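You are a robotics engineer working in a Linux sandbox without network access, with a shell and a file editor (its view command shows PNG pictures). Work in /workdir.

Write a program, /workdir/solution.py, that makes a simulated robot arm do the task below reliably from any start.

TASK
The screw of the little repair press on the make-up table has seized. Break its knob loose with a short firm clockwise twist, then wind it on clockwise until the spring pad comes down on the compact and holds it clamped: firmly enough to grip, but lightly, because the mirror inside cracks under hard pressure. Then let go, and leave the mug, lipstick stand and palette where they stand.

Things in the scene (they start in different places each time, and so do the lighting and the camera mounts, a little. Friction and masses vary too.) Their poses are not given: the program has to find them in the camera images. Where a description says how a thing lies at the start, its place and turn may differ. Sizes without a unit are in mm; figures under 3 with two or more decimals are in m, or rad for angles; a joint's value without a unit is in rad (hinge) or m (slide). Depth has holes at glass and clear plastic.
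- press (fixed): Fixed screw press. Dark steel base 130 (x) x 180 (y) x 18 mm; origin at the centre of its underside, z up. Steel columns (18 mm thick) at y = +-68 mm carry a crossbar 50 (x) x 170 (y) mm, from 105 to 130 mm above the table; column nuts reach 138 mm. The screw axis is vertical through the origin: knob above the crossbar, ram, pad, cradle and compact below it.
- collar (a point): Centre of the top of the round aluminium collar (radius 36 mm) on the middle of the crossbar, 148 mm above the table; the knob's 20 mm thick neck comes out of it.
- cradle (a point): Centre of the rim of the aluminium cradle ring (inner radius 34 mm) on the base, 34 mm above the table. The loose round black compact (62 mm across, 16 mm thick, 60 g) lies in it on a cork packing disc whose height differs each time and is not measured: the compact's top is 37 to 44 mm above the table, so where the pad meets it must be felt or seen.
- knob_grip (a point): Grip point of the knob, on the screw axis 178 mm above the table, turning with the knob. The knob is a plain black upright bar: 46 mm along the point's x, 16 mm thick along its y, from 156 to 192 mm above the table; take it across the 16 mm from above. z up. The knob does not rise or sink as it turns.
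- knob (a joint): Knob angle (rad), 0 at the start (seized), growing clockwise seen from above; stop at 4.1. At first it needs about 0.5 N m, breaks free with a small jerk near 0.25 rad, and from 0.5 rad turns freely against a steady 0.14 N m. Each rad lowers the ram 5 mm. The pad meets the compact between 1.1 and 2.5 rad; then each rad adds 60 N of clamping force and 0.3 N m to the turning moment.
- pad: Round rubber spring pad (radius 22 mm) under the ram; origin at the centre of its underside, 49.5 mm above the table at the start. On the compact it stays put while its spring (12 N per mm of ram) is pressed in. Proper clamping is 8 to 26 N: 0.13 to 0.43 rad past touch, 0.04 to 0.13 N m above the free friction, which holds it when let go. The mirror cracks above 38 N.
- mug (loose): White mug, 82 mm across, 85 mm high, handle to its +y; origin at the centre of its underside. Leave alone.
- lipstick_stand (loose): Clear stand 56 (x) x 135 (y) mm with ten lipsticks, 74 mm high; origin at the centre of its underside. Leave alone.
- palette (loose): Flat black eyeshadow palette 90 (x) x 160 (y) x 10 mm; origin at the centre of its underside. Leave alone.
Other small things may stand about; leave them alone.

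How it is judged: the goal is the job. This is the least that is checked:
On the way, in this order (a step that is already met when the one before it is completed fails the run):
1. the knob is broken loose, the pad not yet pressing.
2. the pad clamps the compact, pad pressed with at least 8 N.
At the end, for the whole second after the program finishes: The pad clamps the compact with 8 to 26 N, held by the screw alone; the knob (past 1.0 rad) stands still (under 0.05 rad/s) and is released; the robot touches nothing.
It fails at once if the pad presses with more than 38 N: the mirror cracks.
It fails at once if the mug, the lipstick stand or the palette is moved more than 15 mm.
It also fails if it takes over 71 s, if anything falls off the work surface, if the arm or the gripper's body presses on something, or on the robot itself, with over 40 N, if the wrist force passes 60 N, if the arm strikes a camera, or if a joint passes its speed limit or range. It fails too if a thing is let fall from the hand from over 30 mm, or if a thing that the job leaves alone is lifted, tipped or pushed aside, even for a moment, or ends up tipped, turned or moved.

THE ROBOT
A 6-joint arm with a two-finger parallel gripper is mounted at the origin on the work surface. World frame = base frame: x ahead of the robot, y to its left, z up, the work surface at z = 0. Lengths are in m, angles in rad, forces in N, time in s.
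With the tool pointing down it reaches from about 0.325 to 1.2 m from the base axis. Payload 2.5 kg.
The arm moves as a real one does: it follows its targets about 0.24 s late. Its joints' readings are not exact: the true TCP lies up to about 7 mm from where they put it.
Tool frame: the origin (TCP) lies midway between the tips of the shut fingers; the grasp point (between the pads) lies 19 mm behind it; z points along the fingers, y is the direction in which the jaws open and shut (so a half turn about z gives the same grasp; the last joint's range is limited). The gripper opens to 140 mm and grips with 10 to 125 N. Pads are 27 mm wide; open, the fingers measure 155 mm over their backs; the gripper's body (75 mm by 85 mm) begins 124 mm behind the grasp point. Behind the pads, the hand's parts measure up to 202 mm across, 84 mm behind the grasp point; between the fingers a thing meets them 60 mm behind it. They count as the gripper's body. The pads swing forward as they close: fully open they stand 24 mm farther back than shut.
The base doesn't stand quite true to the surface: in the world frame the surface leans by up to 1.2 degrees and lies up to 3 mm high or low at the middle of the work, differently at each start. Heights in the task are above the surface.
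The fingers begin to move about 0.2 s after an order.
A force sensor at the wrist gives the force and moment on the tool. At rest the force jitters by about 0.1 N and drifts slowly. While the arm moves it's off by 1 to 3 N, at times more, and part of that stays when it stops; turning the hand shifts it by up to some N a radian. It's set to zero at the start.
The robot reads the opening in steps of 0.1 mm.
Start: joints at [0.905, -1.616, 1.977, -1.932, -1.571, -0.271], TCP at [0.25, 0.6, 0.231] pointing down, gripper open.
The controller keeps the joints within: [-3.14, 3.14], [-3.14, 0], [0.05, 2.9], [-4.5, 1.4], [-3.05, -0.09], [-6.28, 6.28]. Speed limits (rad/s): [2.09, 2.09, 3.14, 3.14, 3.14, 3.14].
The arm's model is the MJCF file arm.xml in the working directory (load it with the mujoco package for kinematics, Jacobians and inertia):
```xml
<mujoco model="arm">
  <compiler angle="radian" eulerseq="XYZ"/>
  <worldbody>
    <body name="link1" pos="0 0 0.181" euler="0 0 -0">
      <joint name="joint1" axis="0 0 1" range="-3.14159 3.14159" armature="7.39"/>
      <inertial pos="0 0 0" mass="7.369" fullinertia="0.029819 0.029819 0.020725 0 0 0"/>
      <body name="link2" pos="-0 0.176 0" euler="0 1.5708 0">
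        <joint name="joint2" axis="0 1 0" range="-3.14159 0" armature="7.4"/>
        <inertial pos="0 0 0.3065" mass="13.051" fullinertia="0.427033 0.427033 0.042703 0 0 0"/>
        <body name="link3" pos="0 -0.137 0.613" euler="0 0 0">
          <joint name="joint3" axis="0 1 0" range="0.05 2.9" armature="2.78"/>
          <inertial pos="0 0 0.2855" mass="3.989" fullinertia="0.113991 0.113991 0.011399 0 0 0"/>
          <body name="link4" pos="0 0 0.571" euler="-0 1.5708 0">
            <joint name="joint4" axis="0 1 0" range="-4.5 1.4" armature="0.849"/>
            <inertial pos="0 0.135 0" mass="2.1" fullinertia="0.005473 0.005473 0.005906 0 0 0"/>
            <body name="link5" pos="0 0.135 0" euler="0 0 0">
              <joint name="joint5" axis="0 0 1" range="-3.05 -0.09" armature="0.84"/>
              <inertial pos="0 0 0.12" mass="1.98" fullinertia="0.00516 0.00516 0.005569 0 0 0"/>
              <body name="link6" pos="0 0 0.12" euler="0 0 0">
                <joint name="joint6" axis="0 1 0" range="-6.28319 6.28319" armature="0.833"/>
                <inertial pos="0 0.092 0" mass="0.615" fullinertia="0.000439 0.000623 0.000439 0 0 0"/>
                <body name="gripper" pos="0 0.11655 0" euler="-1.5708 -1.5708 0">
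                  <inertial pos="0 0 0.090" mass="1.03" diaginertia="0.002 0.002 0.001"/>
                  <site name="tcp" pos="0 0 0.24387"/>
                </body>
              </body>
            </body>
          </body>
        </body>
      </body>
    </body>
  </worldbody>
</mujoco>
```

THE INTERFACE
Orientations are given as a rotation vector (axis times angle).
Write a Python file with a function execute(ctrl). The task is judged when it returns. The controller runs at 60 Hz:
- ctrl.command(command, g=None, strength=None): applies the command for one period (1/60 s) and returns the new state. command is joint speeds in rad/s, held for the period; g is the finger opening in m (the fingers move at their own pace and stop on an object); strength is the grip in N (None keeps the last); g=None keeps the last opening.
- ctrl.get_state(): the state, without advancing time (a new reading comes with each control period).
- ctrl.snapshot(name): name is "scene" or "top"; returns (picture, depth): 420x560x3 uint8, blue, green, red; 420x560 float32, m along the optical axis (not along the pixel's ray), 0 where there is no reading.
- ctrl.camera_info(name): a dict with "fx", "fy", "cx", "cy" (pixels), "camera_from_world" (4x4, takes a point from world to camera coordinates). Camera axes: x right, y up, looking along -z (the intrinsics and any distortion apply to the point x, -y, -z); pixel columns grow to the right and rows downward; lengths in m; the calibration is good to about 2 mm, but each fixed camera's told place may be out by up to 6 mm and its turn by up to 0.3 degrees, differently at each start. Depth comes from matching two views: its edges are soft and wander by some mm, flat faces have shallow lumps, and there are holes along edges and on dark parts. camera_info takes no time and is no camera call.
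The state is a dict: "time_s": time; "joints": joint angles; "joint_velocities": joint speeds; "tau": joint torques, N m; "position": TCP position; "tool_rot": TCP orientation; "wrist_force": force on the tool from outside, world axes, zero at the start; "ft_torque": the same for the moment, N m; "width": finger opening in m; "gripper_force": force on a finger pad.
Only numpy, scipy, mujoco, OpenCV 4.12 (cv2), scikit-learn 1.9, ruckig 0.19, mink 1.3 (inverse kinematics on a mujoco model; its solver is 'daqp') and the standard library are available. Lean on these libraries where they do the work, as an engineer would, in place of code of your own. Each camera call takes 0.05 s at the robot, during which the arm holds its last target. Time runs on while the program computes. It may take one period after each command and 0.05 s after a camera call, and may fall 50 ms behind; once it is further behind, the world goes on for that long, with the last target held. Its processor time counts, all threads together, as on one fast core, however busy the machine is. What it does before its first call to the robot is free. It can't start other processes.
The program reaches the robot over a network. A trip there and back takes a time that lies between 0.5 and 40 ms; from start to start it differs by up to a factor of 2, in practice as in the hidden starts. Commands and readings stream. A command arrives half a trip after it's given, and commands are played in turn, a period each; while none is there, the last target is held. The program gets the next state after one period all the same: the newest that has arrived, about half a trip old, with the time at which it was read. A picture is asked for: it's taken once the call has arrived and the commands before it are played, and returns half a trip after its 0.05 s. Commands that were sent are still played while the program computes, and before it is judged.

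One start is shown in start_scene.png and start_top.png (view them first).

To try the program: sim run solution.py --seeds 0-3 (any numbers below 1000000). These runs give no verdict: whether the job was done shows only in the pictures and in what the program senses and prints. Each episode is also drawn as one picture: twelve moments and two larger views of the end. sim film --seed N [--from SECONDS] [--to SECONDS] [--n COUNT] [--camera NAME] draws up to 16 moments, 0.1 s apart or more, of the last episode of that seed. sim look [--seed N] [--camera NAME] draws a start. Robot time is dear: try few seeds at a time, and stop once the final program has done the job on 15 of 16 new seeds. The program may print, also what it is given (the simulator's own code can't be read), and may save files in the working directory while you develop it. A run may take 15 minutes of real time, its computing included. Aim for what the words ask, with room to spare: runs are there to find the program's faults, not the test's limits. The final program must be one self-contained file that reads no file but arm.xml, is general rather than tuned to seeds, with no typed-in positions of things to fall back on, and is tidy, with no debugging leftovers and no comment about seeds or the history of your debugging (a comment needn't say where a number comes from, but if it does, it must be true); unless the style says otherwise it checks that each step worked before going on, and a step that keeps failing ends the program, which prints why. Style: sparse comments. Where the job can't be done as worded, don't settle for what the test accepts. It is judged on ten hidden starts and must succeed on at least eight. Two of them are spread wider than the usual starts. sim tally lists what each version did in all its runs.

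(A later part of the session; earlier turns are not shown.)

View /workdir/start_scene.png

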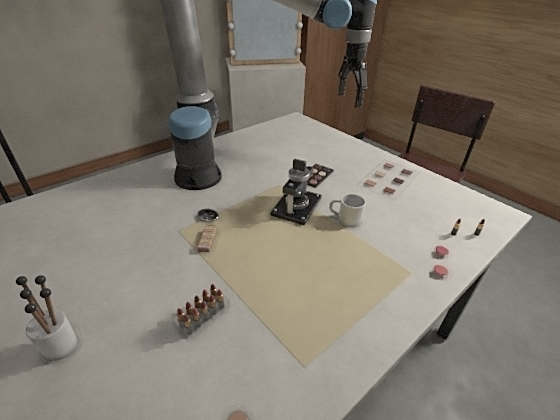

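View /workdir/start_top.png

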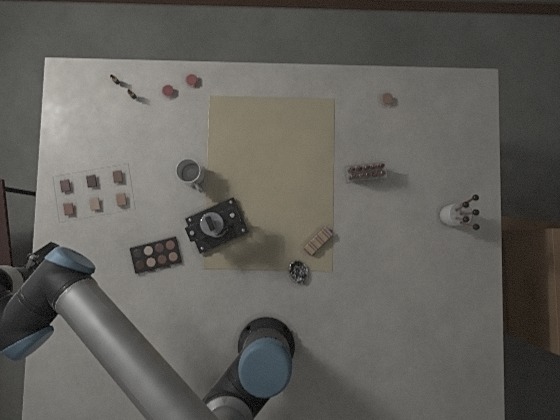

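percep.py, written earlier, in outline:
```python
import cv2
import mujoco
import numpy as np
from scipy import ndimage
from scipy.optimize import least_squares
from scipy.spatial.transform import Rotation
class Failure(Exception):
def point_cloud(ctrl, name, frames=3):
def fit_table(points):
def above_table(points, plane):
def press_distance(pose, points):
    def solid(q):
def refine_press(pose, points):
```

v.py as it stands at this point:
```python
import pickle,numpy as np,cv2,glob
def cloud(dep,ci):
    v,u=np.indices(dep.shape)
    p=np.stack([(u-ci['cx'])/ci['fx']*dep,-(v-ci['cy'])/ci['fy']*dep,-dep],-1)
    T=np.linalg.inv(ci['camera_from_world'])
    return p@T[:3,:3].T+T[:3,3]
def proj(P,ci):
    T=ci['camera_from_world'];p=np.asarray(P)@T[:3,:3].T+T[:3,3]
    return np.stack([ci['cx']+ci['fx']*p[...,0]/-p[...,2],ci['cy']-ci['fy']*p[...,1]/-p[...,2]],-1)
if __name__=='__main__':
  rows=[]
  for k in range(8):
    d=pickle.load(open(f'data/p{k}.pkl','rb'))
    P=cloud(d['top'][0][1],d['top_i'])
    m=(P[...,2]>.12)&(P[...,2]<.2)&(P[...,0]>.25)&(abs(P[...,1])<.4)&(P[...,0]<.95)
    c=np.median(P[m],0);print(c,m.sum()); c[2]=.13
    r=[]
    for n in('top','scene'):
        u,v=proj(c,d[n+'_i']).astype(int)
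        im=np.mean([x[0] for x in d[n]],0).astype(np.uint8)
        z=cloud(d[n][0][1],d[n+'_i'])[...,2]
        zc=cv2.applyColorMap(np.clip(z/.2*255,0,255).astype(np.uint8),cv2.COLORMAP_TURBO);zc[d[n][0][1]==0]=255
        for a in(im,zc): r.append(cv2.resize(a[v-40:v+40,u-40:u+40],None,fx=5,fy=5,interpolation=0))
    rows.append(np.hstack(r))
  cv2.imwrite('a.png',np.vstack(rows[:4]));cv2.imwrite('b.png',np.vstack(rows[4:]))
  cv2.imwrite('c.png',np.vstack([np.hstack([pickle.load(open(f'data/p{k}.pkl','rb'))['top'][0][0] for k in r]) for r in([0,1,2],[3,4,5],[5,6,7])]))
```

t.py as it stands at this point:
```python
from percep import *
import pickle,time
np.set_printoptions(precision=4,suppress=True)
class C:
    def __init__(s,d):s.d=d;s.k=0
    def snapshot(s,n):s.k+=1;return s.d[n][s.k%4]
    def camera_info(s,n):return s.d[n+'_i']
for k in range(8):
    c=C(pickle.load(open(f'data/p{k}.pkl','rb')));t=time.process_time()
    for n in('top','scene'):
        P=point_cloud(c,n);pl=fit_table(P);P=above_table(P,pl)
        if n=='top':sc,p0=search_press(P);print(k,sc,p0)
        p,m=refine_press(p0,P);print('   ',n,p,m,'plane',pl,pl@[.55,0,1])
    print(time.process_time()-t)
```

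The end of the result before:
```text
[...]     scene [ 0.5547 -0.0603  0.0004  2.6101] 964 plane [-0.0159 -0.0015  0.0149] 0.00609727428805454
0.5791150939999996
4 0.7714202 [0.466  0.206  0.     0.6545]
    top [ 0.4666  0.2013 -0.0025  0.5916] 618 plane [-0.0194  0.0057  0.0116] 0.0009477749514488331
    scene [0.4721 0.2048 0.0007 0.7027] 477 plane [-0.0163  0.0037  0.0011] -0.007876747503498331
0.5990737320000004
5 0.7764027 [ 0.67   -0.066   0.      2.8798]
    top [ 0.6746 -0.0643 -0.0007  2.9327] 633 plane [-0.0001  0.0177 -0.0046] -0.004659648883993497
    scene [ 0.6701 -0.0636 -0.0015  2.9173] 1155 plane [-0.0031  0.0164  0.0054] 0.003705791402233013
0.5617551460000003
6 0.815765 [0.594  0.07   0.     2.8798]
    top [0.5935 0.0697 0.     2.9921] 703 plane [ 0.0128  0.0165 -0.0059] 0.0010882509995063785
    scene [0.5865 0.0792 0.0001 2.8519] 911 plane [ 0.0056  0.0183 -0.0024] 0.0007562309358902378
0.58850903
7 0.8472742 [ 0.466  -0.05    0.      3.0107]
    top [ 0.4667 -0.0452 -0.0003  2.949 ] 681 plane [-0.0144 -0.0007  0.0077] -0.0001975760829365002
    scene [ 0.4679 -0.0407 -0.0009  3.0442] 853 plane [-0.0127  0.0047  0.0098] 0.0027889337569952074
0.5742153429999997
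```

```bash
cd /workdir; cat >> percep.py <<'E'


def refine_in_picture(pose, plane, grey, cam):
    """Fit the pose to what is bright on the dark crossbar: the collar and the two column nuts."""
    def ring(radius, y, z, angles=np.linspace(0, 2 * np.pi, 12, endpoint=False)):
        return np.c_[radius * np.cos(angles), y + radius * np.sin(angles), np.full(len(angles), z)]

    arc = np.linspace(0.8, np.pi - 0.8, 8)
    sides = np.r_[arc, -arc]
    bright = np.vstack([ring(0.033, 0, 0.148, sides), ring(0.004, 0.068, 0.138), ring(0.004, -0.068, 0.138)])
    dark = np.vstack([ring(0.039, 0, 0.148, sides), ring(0.012, 0.068, 0.138), ring(0.012, -0.068, 0.138)])
    camera_from_world = np.asarray(cam["camera_from_world"])

    def brightness(poses, model):
        c, s = np.cos(poses[:, 3:]), np.sin(poses[:, 3:])
        x = poses[:, :1] + c * model[:, 0] - s * model[:, 1]
        y = poses[:, 1:2] + s * model[:, 0] + c * model[:, 1]
        z = model[:, 2] + plane[0] * x + plane[1] * y + plane[2]
        p = np.stack([x, y, z], -1) @ camera_from_world[:3, :3].T + camera_from_world[:3, 3]
        pixels = [cam["cy"] + cam["fy"] * p[..., 1] / p[..., 2], cam["cx"] - cam["fx"] * p[..., 0] / p[..., 2]]
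        return ndimage.map_coordinates(grey, pixels, order=1).mean(1)

    for scale in (1.0, 0.25):
        steps = np.mgrid[-6:7, -6:7, 0:1, -8:9].reshape(4, -1).T
        poses = pose + steps * scale * np.array([0.002, 0.002, 0, 0.025])
        contrast = brightness(poses, bright) - brightness(poses, dark)
        pose = poses[contrast.argmax()]
    return pose, contrast.max()
E
cat > t.py <<'E'
from percep import *
from v import proj
import pickle,time
np.set_printoptions(precision=4,suppress=True)
class C:
    def __init__(s,d):s.d=d;s.k=0
    def snapshot(s,n):s.k+=1;return s.d[n][s.k%4]
    def camera_info(s,n):return s.d[n+'_i']
ims=[]
for k in range(8):
    c=C(pickle.load(open(f'data/p{k}.pkl','rb')));t=time.process_time()
    n='top'
    P=point_cloud(c,n);pl=fit_table(P);P=above_table(P,pl)
    sc,p0=search_press(P)
    p,m=refine_press(p0,P)
    im=c.d[n][0][0];g=np.log(np.mean([x[0] for x in c.d[n]],(0,3))+10)
    p2,con=refine_in_picture(p,pl,g,c.d['top_i']);print(p,p2,con)
    R=Rotation.from_euler('z',p2[3]);M=np.array([[0,.068,.138],[0,-.068,.138],[0,0,.148]]+[[a*.023,b*.008,.192] for a in(1,-1) for b in(1,-1)]+[[.036*np.cos(a),.036*np.sin(a),.148] for a in np.arange(0,6.2,.5)])
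    W=R.apply(M)+[*p2[:2],0];W[:,2]+=W[:,:2]@pl[:2]+pl[2];uv=proj(W,c.d['top_i']);u,v=uv[2].astype(int)
    I=cv2.resize(cv2.convertScaleAbs(im[v-32:v+32,u-32:u+32],alpha=1.8),None,fx=6,fy=6,interpolation=cv2.INTER_CUBIC)
    for a in uv:cv2.circle(I,tuple(((a-[u-32,v-32]+.5)*6).astype(int).tolist()),2,(0,0,255),-1)
    ims.append(I)
cv2.imwrite('a.png',np.vstack([np.hstack(ims[:4]),np.hstack(ims[4:])]))
E
python t.py
```

View /workdir/a.png

```text
[ 0.6042  0.0044 -0.0037  2.5333] [ 0.6022  0.0034 -0.0037  2.6521] 0.9857112018137566
[ 0.4432 -0.1398 -0.0004  2.2763] [ 0.4387 -0.1318 -0.0004  2.2763] 1.0326104551157904
[ 0.567  -0.0813  0.0009  2.874 ] [ 0.556  -0.0818  0.0009  2.8553] 1.0045359017403568
[ 0.5597 -0.0661 -0.0006  2.6221] [ 0.5557 -0.0641 -0.0006  2.6158] 0.9597323333570076
[ 0.4666  0.2013 -0.0025  0.5916] [ 0.4681  0.2033 -0.0025  0.7103] 0.7737632774959438
[ 0.6746 -0.0643 -0.0007  2.9327] [ 0.6686 -0.0623 -0.0007  2.8952] 1.0553652331637449
[0.5935 0.0697 0.     2.9921] [0.5915 0.0707 0.     2.8733] 0.9823568881636082
[ 0.4667 -0.0452 -0.0003  2.949 ] [ 0.4677 -0.0457 -0.0003  3.049 ] 0.7629537736552985
```

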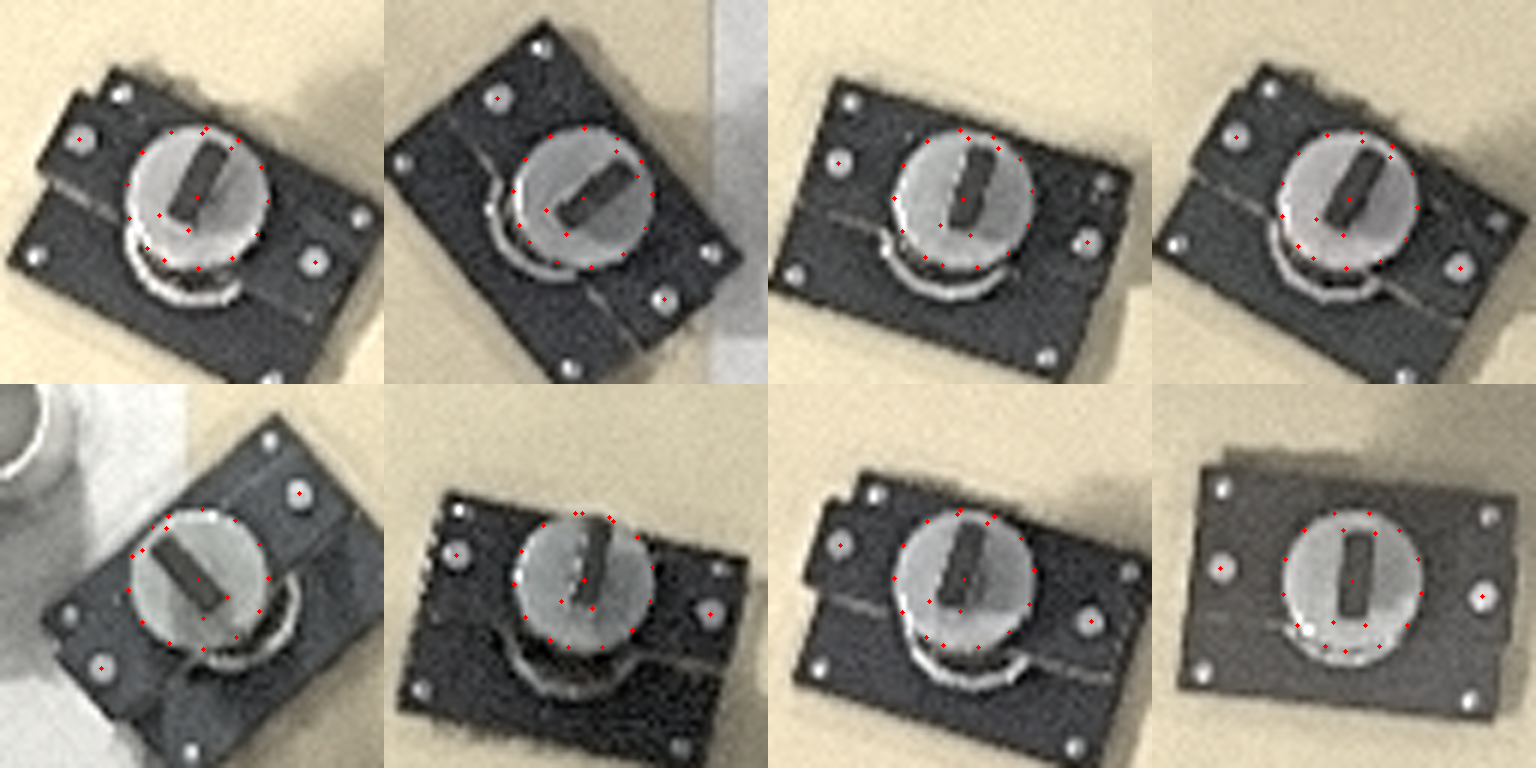

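```bash
cd /workdir; cat > arm_part.py <<'E'


def locate_knob(ctrl):
    """Grip point, the table's slope and the heading of the knob's long side."""
    points = point_cloud(ctrl, "top")
    plane = fit_table(points)
    score, pose = search_press(above_table(points, plane))
    grey = np.log(np.mean([ctrl.snapshot("top")[0] for _ in range(3)], axis=(0, 3)) + 10)
    pose, contrast = refine_in_picture(pose, plane, grey, ctrl.camera_info("top"))
    points = point_cloud(ctrl, "scene")
    side_plane = fit_table(points)
    side_pose, support = refine_press(pose, above_table(points, side_plane))
    print(score, contrast, pose, side_pose, support)
    if support > 200 and np.linalg.norm(side_pose[:2] - pose[:2]) < 0.03:
        pose[:2] = (pose[:2] + side_pose[:2]) / 2
    plane = (plane + side_plane) / 2
    table = np.clip(plane @ [*pose[:2], 1], -0.005, 0.005)
    return np.r_[pose[:2], table], plane[:2], pose[3]


DT = 1 / 60
class Arm:
    """Streams tool poses (x, y, z, lean about x, lean about y, heading) as joint speeds."""

    def __init__(self, ctrl, model):
        self.ctrl = ctrl
        self.state = ctrl.get_state()
        self.config = mink.Configuration(model, np.array(self.state["joints"]))
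        self.task = mink.FrameTask("tcp", "site", position_cost=1.0, orientation_cost=1.0)
        tcp = self.config.get_transform_frame_to_world("tcp", "site")
        upright = Rotation.from_matrix(tcp.rotation().as_matrix() @ np.diag([1, -1, -1]))
        self.pose = np.r_[tcp.translation(), upright.as_euler("XYZ")]
        self.log=[];self.tag=0

    def step(self, pose=None, g=None, strength=None):
        if pose is not None:
            self.pose = np.array(pose)
        self.task.set_target(mink.SE3.from_rotation_and_translation(
            mink.SO3.from_matrix(self.frame() @ np.diag([1, -1, -1])), self.pose[:3]))
        speed = mink.solve_ik(self.config, [self.task], DT, "daqp", damping=1e-8)
        speed /= max(1.0, abs(speed).max() / 1.8)
        self.config.integrate_inplace(speed, DT)
        s=self.state = self.ctrl.command(speed, g=g, strength=strength)
        self.log.append(np.r_[s['time_s'],self.tag,self.pose,s['position'],s['wrist_force'],s['ft_torque'],s['width'],s['gripper_force'],s['joints'],self.config.q,s['tau']])
        return self.state

    def frame(self):
        return Rotation.from_euler("XYZ", self.pose[3:]).as_matrix()

    def hold(self, seconds, **grip):
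        states = [self.step(**grip) for _ in range(round(seconds / DT))]
        return np.mean([np.r_[s["wrist_force"], s["ft_torque"]] for s in states], axis=0)

    def move(self, goal, speed, turn_speed=1.2, **grip):
        plan, trajectory = ruckig.InputParameter(6), ruckig.Trajectory(6)
        plan.current_position, plan.target_position = list(self.pose), list(goal)
        limit = np.repeat([speed, turn_speed], 3)
        plan.max_velocity, plan.max_acceleration, plan.max_jerk = list(limit), list(3 * limit), list(15 * limit)
        ruckig.Ruckig(6).calculate(plan, trajectory)
        for t in np.arange(DT, trajectory.duration + DT, DT):
            self.step(trajectory.at_time(min(t, trajectory.duration))[0], **grip)
E
cat > exp.py <<'E'

def pinch(arm,g0,g1,T):
    arm.hold(.5); z=arm.hold(.25)
    for k in range(int(T*60)):
        f=arm.state['wrist_force']-z[:3]; y=arm.frame()[:,1]
        p=arm.pose.copy(); p[:3]+=y*np.clip((f@y)*0.0003,-.006,.006)*DT
        arm.step(p,g=max(g1,g0-k*DT*.02),strength=15)

def execute(ctrl):
    import os
    model=mujoco.MjModel.from_xml_path('arm.xml')
    foot,slope,yaw=locate_knob(ctrl)
    arm=Arm(ctrl,model)
    try:
        yaw+=np.pi*np.round((arm.pose[5]-yaw)/np.pi)
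        p=arm.pose.copy();p[2]=.29;arm.move(p,.3,g=.08)
        goal=np.r_[foot[:2],.26,slope[1],-slope[0],yaw]
        arm.move(goal,.35);goal[2]=foot[2]+.165;arm.tag=1
        arm.move(goal,.06);arm.tag=2
        pinch(arm,.055,0,4);arm.tag=3
        arm.hold(.8,g=.075);p=arm.pose.copy();p[5]+=np.pi/2;arm.move(p,.1);arm.tag=4
        pinch(arm,.075,0.03,4);arm.tag=5
        arm.hold(.8,g=.075);p=arm.pose.copy();p[5]-=np.pi/2;arm.move(p,.1);arm.hold(.6,g=.03);arm.tag=6
        pinch(arm,.03,0,2);arm.tag=7
        arm.hold(.5);z=arm.hold(.3)
        arm.hold(1,g=0,strength=60);arm.tag=8
        a=0;H=[]
        while a<2.9:
            w=.4 if a<.6 else .15
            p=arm.pose.copy();p[5]-=w*DT;a+=w*DT
            f=arm.state['wrist_force']-z[:3];p[:3]+=np.clip(f*.0001,-.003,.003)*DT
            s=arm.step(p);H.append((a,s['ft_torque'][2]))
            if a>1.15:
                h=np.array(H);b=h[(h[:,0]>.8)&(h[:,0]<1.1),1].mean()
                if h[-15:,1].mean()-b>.07:break
        arm.tag=9;arm.hold(1.5);arm.hold(1.5,g=.06);p=arm.pose.copy();p[2]+=.08;arm.move(p,.1);arm.hold(.5)
    finally:
        np.save('data/log%d.npy'%len(os.listdir('data')),np.array(arm.log))
E
(echo "import mink, ruckig"; cat percep.py arm_part.py exp.py) > e1.py; sim run e1.py --seeds 1; ls data pics; python -c "import matplotlib"
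```

```text
seed 1: ran (39.68 s, 0.17 s of it while the program computed)
  peaks (forces smoothed over 0.04 s; joint_speed as a share of its limit): {'wrist_N': 35.95, 'joint_speed': 0.38}
  printed:
    0.78118235 0.7664620168014595 [0.46800615 0.20300703 0.         0.70449847] [0.47308798 0.20569198 0.00188077 0.6989813 ] 459
seed 1 drawn, picture: /workdir/pics/film_9_1.png
1 run
data:
log8.npy
p0.pkl
p1.pkl
p2.pkl
p3.pkl
p4.pkl
p5.pkl
p6.pkl
p7.pkl

pics:
film_9_1.png
Traceback (most recent call last):
  File "<string>", line 1, in <module>
    import matplotlib
ModuleNotFoundError: No module named 'matplotlib'
```

```bash
cd /workdir; cat > pl.py <<'E'
import numpy as np,cv2,sys
def panel(t,Y,name,tags=None,W=1600,H=220):
    Y=np.atleast_2d(Y.T).T;im=np.full((H,W,3),255,np.uint8);lo,hi=Y.min(),Y.max()+1e-9
    X=(60+(t-t.min())/np.ptp(t)*(W-70))
    for v in np.linspace(lo,hi,6):
        y=int(H-10-(v-lo)/(hi-lo)*(H-25));cv2.line(im,(60,y),(W,y),(225,)*3);cv2.putText(im,'%.3g'%v,(0,y+4),0,.4,(0,0,0))
    if tags is not None:
        for i in np.nonzero(np.diff(tags))[0]:cv2.line(im,(int(X[i]),0),(int(X[i]),H),(170,)*3);cv2.putText(im,'%d t%.1f'%(tags[i+1],t[i]),(int(X[i]),H-2),0,.35,(0,0,0))
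    for y,c in zip(Y.T,[(0,0,220),(0,160,0),(220,0,0),(0,0,0)]):cv2.polylines(im,[np.c_[X,H-10-(y-lo)/(hi-lo)*(H-25)].astype(np.int32)],False,c)
    cv2.putText(im,name,(70,12),0,.5,(0,0,0));return im
if __name__=='__main__':
    L=np.load(sys.argv[1]);L=L[L[:,1]>=int(sys.argv[2])];t=L[:,0];g=L[:,1]
    cv2.imwrite('a.png',np.vstack([panel(t,L[:,11:14],'F',g),panel(t,L[:,14:16],'Mxy',g),panel(t,L[:,16],'Mz',g),panel(t,L[:,36],'tau6',g),panel(t,L[:,17]*1e3,'width',g),panel(t,L[:,18],'grip',g),panel(t,np.c_[L[:,2:4]-L[-1,2:4],L[:,8:10]-L[-1,2:4]]*1e3,'xy cmd/meas',g)]))
E
python pl.py data/log8.npy 2
```

View /workdir/a.png

View /workdir/pics/film_9_1.png

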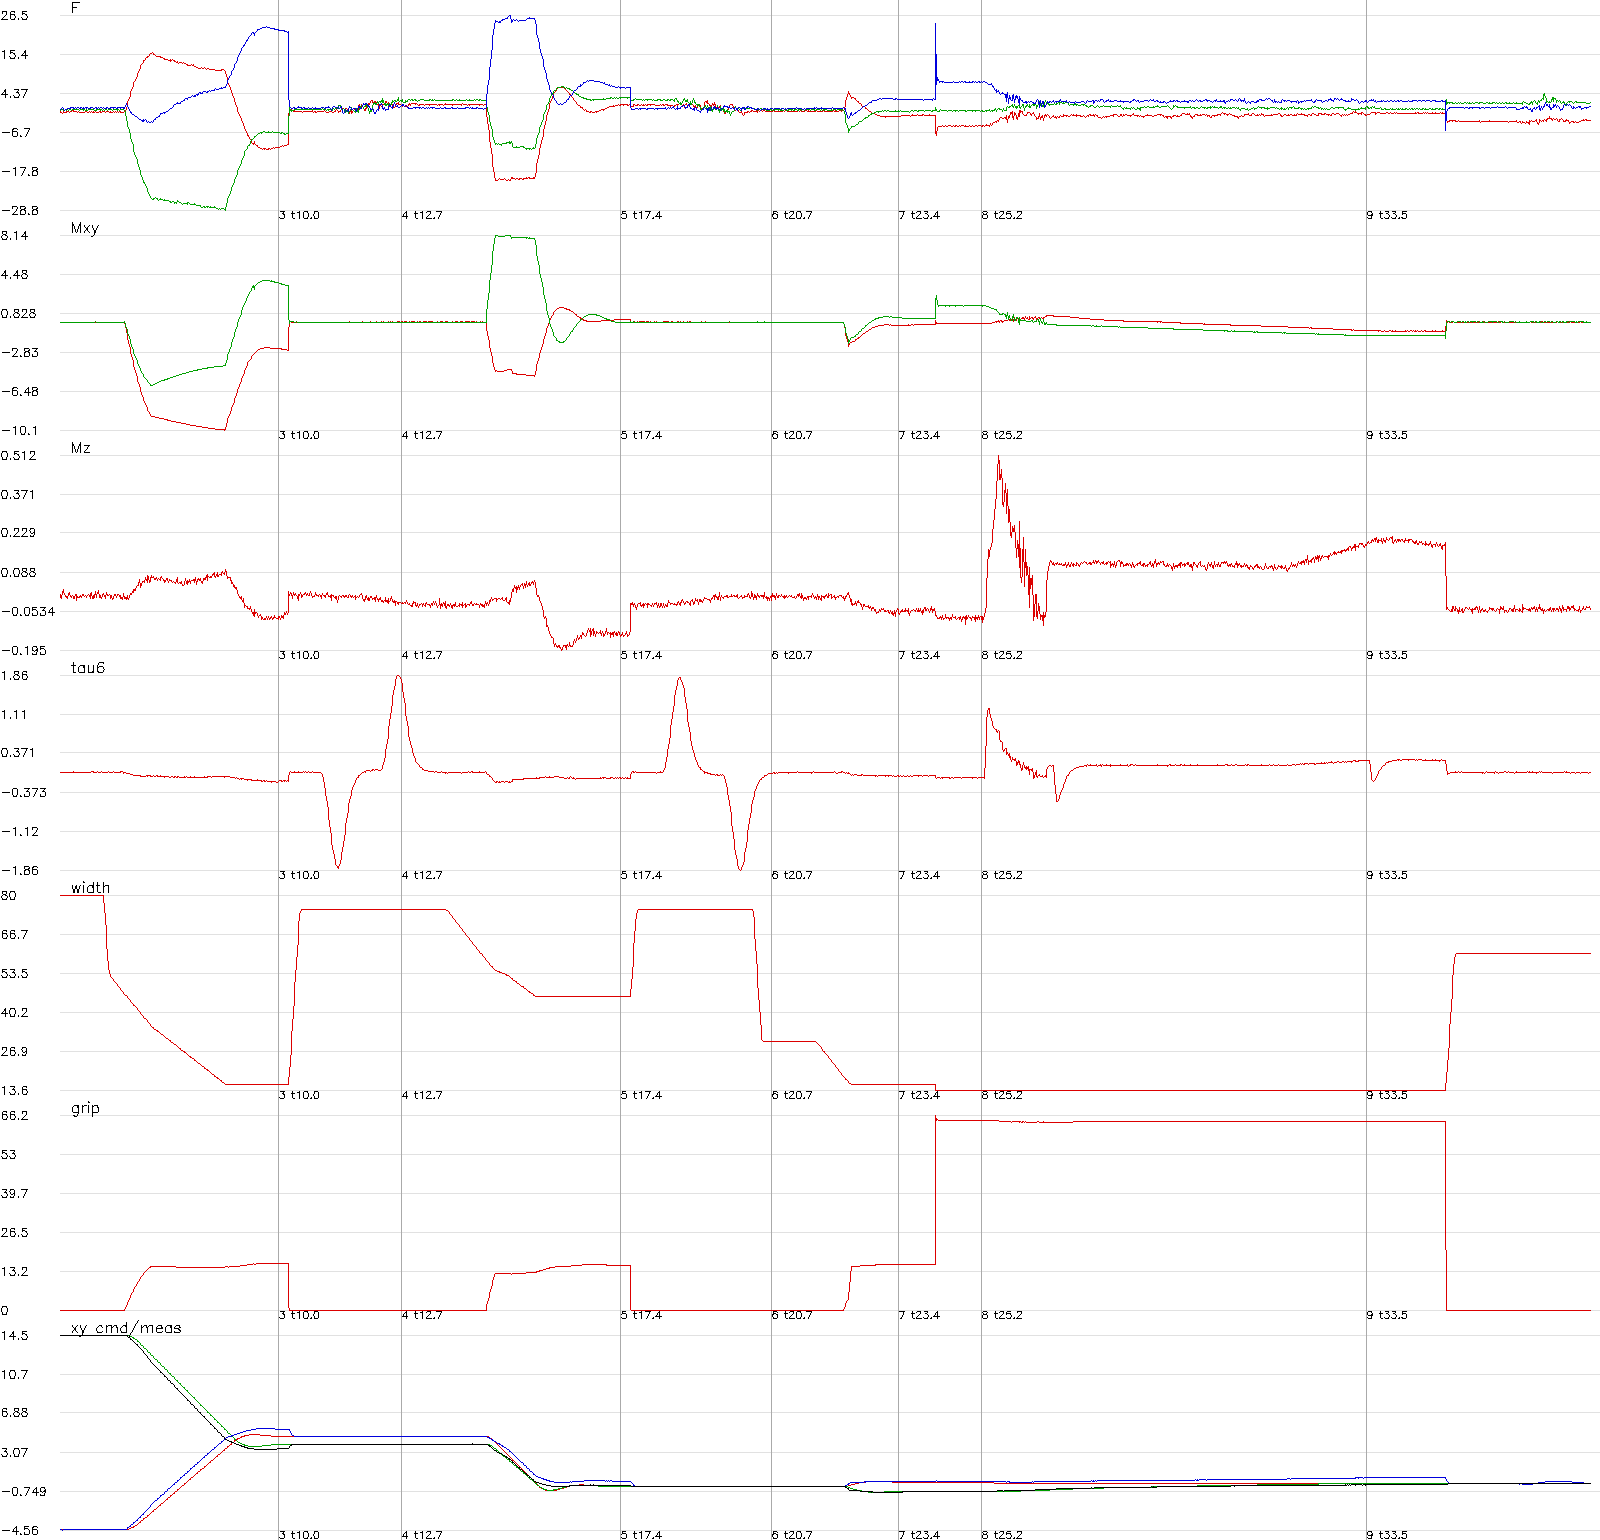

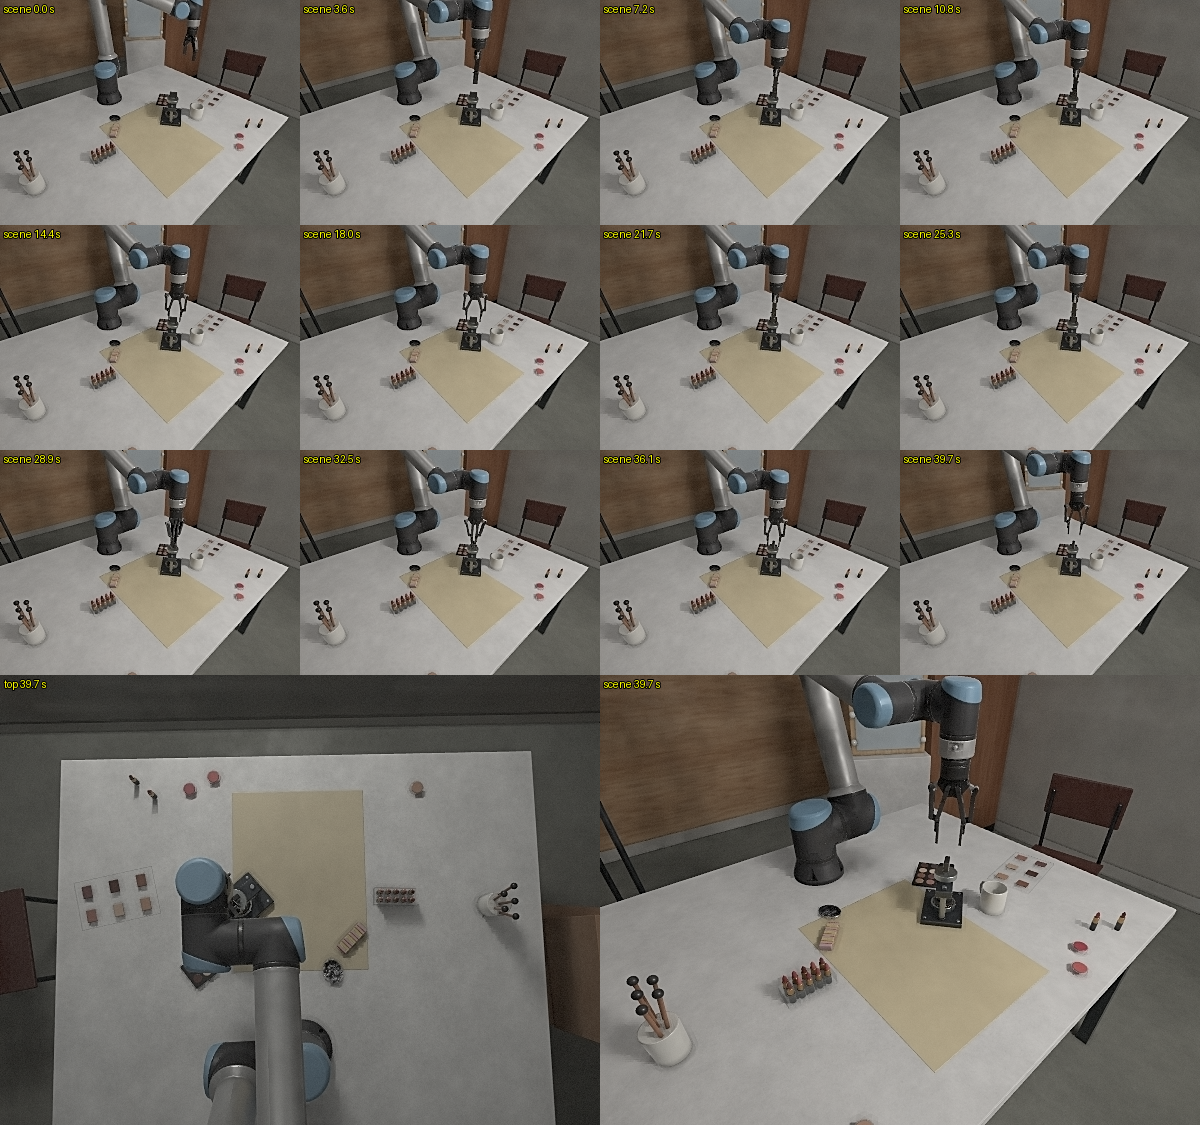

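```bash
cd /workdir; cat > an.py <<'E'
from pl import *
from scipy.spatial.transform import Rotation as R
L=np.load('data/log8.npy');A=L[L[:,1]>=7];t=A[:,0];g=A[:,1]
ax=R.from_euler('XYZ',A[:,5:8]).as_matrix()[:,:,2];m=(A[:,14:17]*ax).sum(1);th=A[:,24]-A[0,24]
k=(g==8)&(th>.75)
cv2.imwrite('a.png',np.vstack([panel(t,m,'M axis',g),panel(t,np.c_[th,A[:,30]-A[0,30]],'th',g),panel(th[k],m[k],'m',H=350),panel(th[k],A[k,36],'tau',H=350)]))
print(th[k][-1]);j=k&(th>th[k][-1]-.2);print(np.polyfit(th[j],m[j],1),np.polyfit(th[j],A[j,36],1));j=k&(th<th[k][-1]-.35);print(np.polyfit(th[j],m[j],1),np.polyfit(th[j],A[j,36],1),m[j].std(),A[j,36].std())
for tg in (1,3,4,6,9):
    B=L[L[:,1]==tg];print(tg,B[-10:,11:17].mean(0).round(3) if tg in(1,3,9) else B[20:40,11:17].mean(0).round(3))
E
python an.py
```

View /workdir/a.png

```text
1.590284457826621
[ 0.31447023 -0.31910922] [ 0.36590365 -0.35234602]
[-0.02972243  0.14415992] [0.00638357 0.12804312] 0.008340190891850296 0.00623421387606741
1 [-0.797 -0.315 -0.087 -0.023 -0.034  0.003]
3 [ 0.981  2.234  0.652 -0.016 -0.035 -0.023]
4 [ 1.021  2.343  0.095 -0.015 -0.038 -0.031]
6 [-0.792 -0.447 -0.015 -0.032 -0.027 -0.   ]
9 [-3.29   1.511  0.182 -0.024 -0.019 -0.042]
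```

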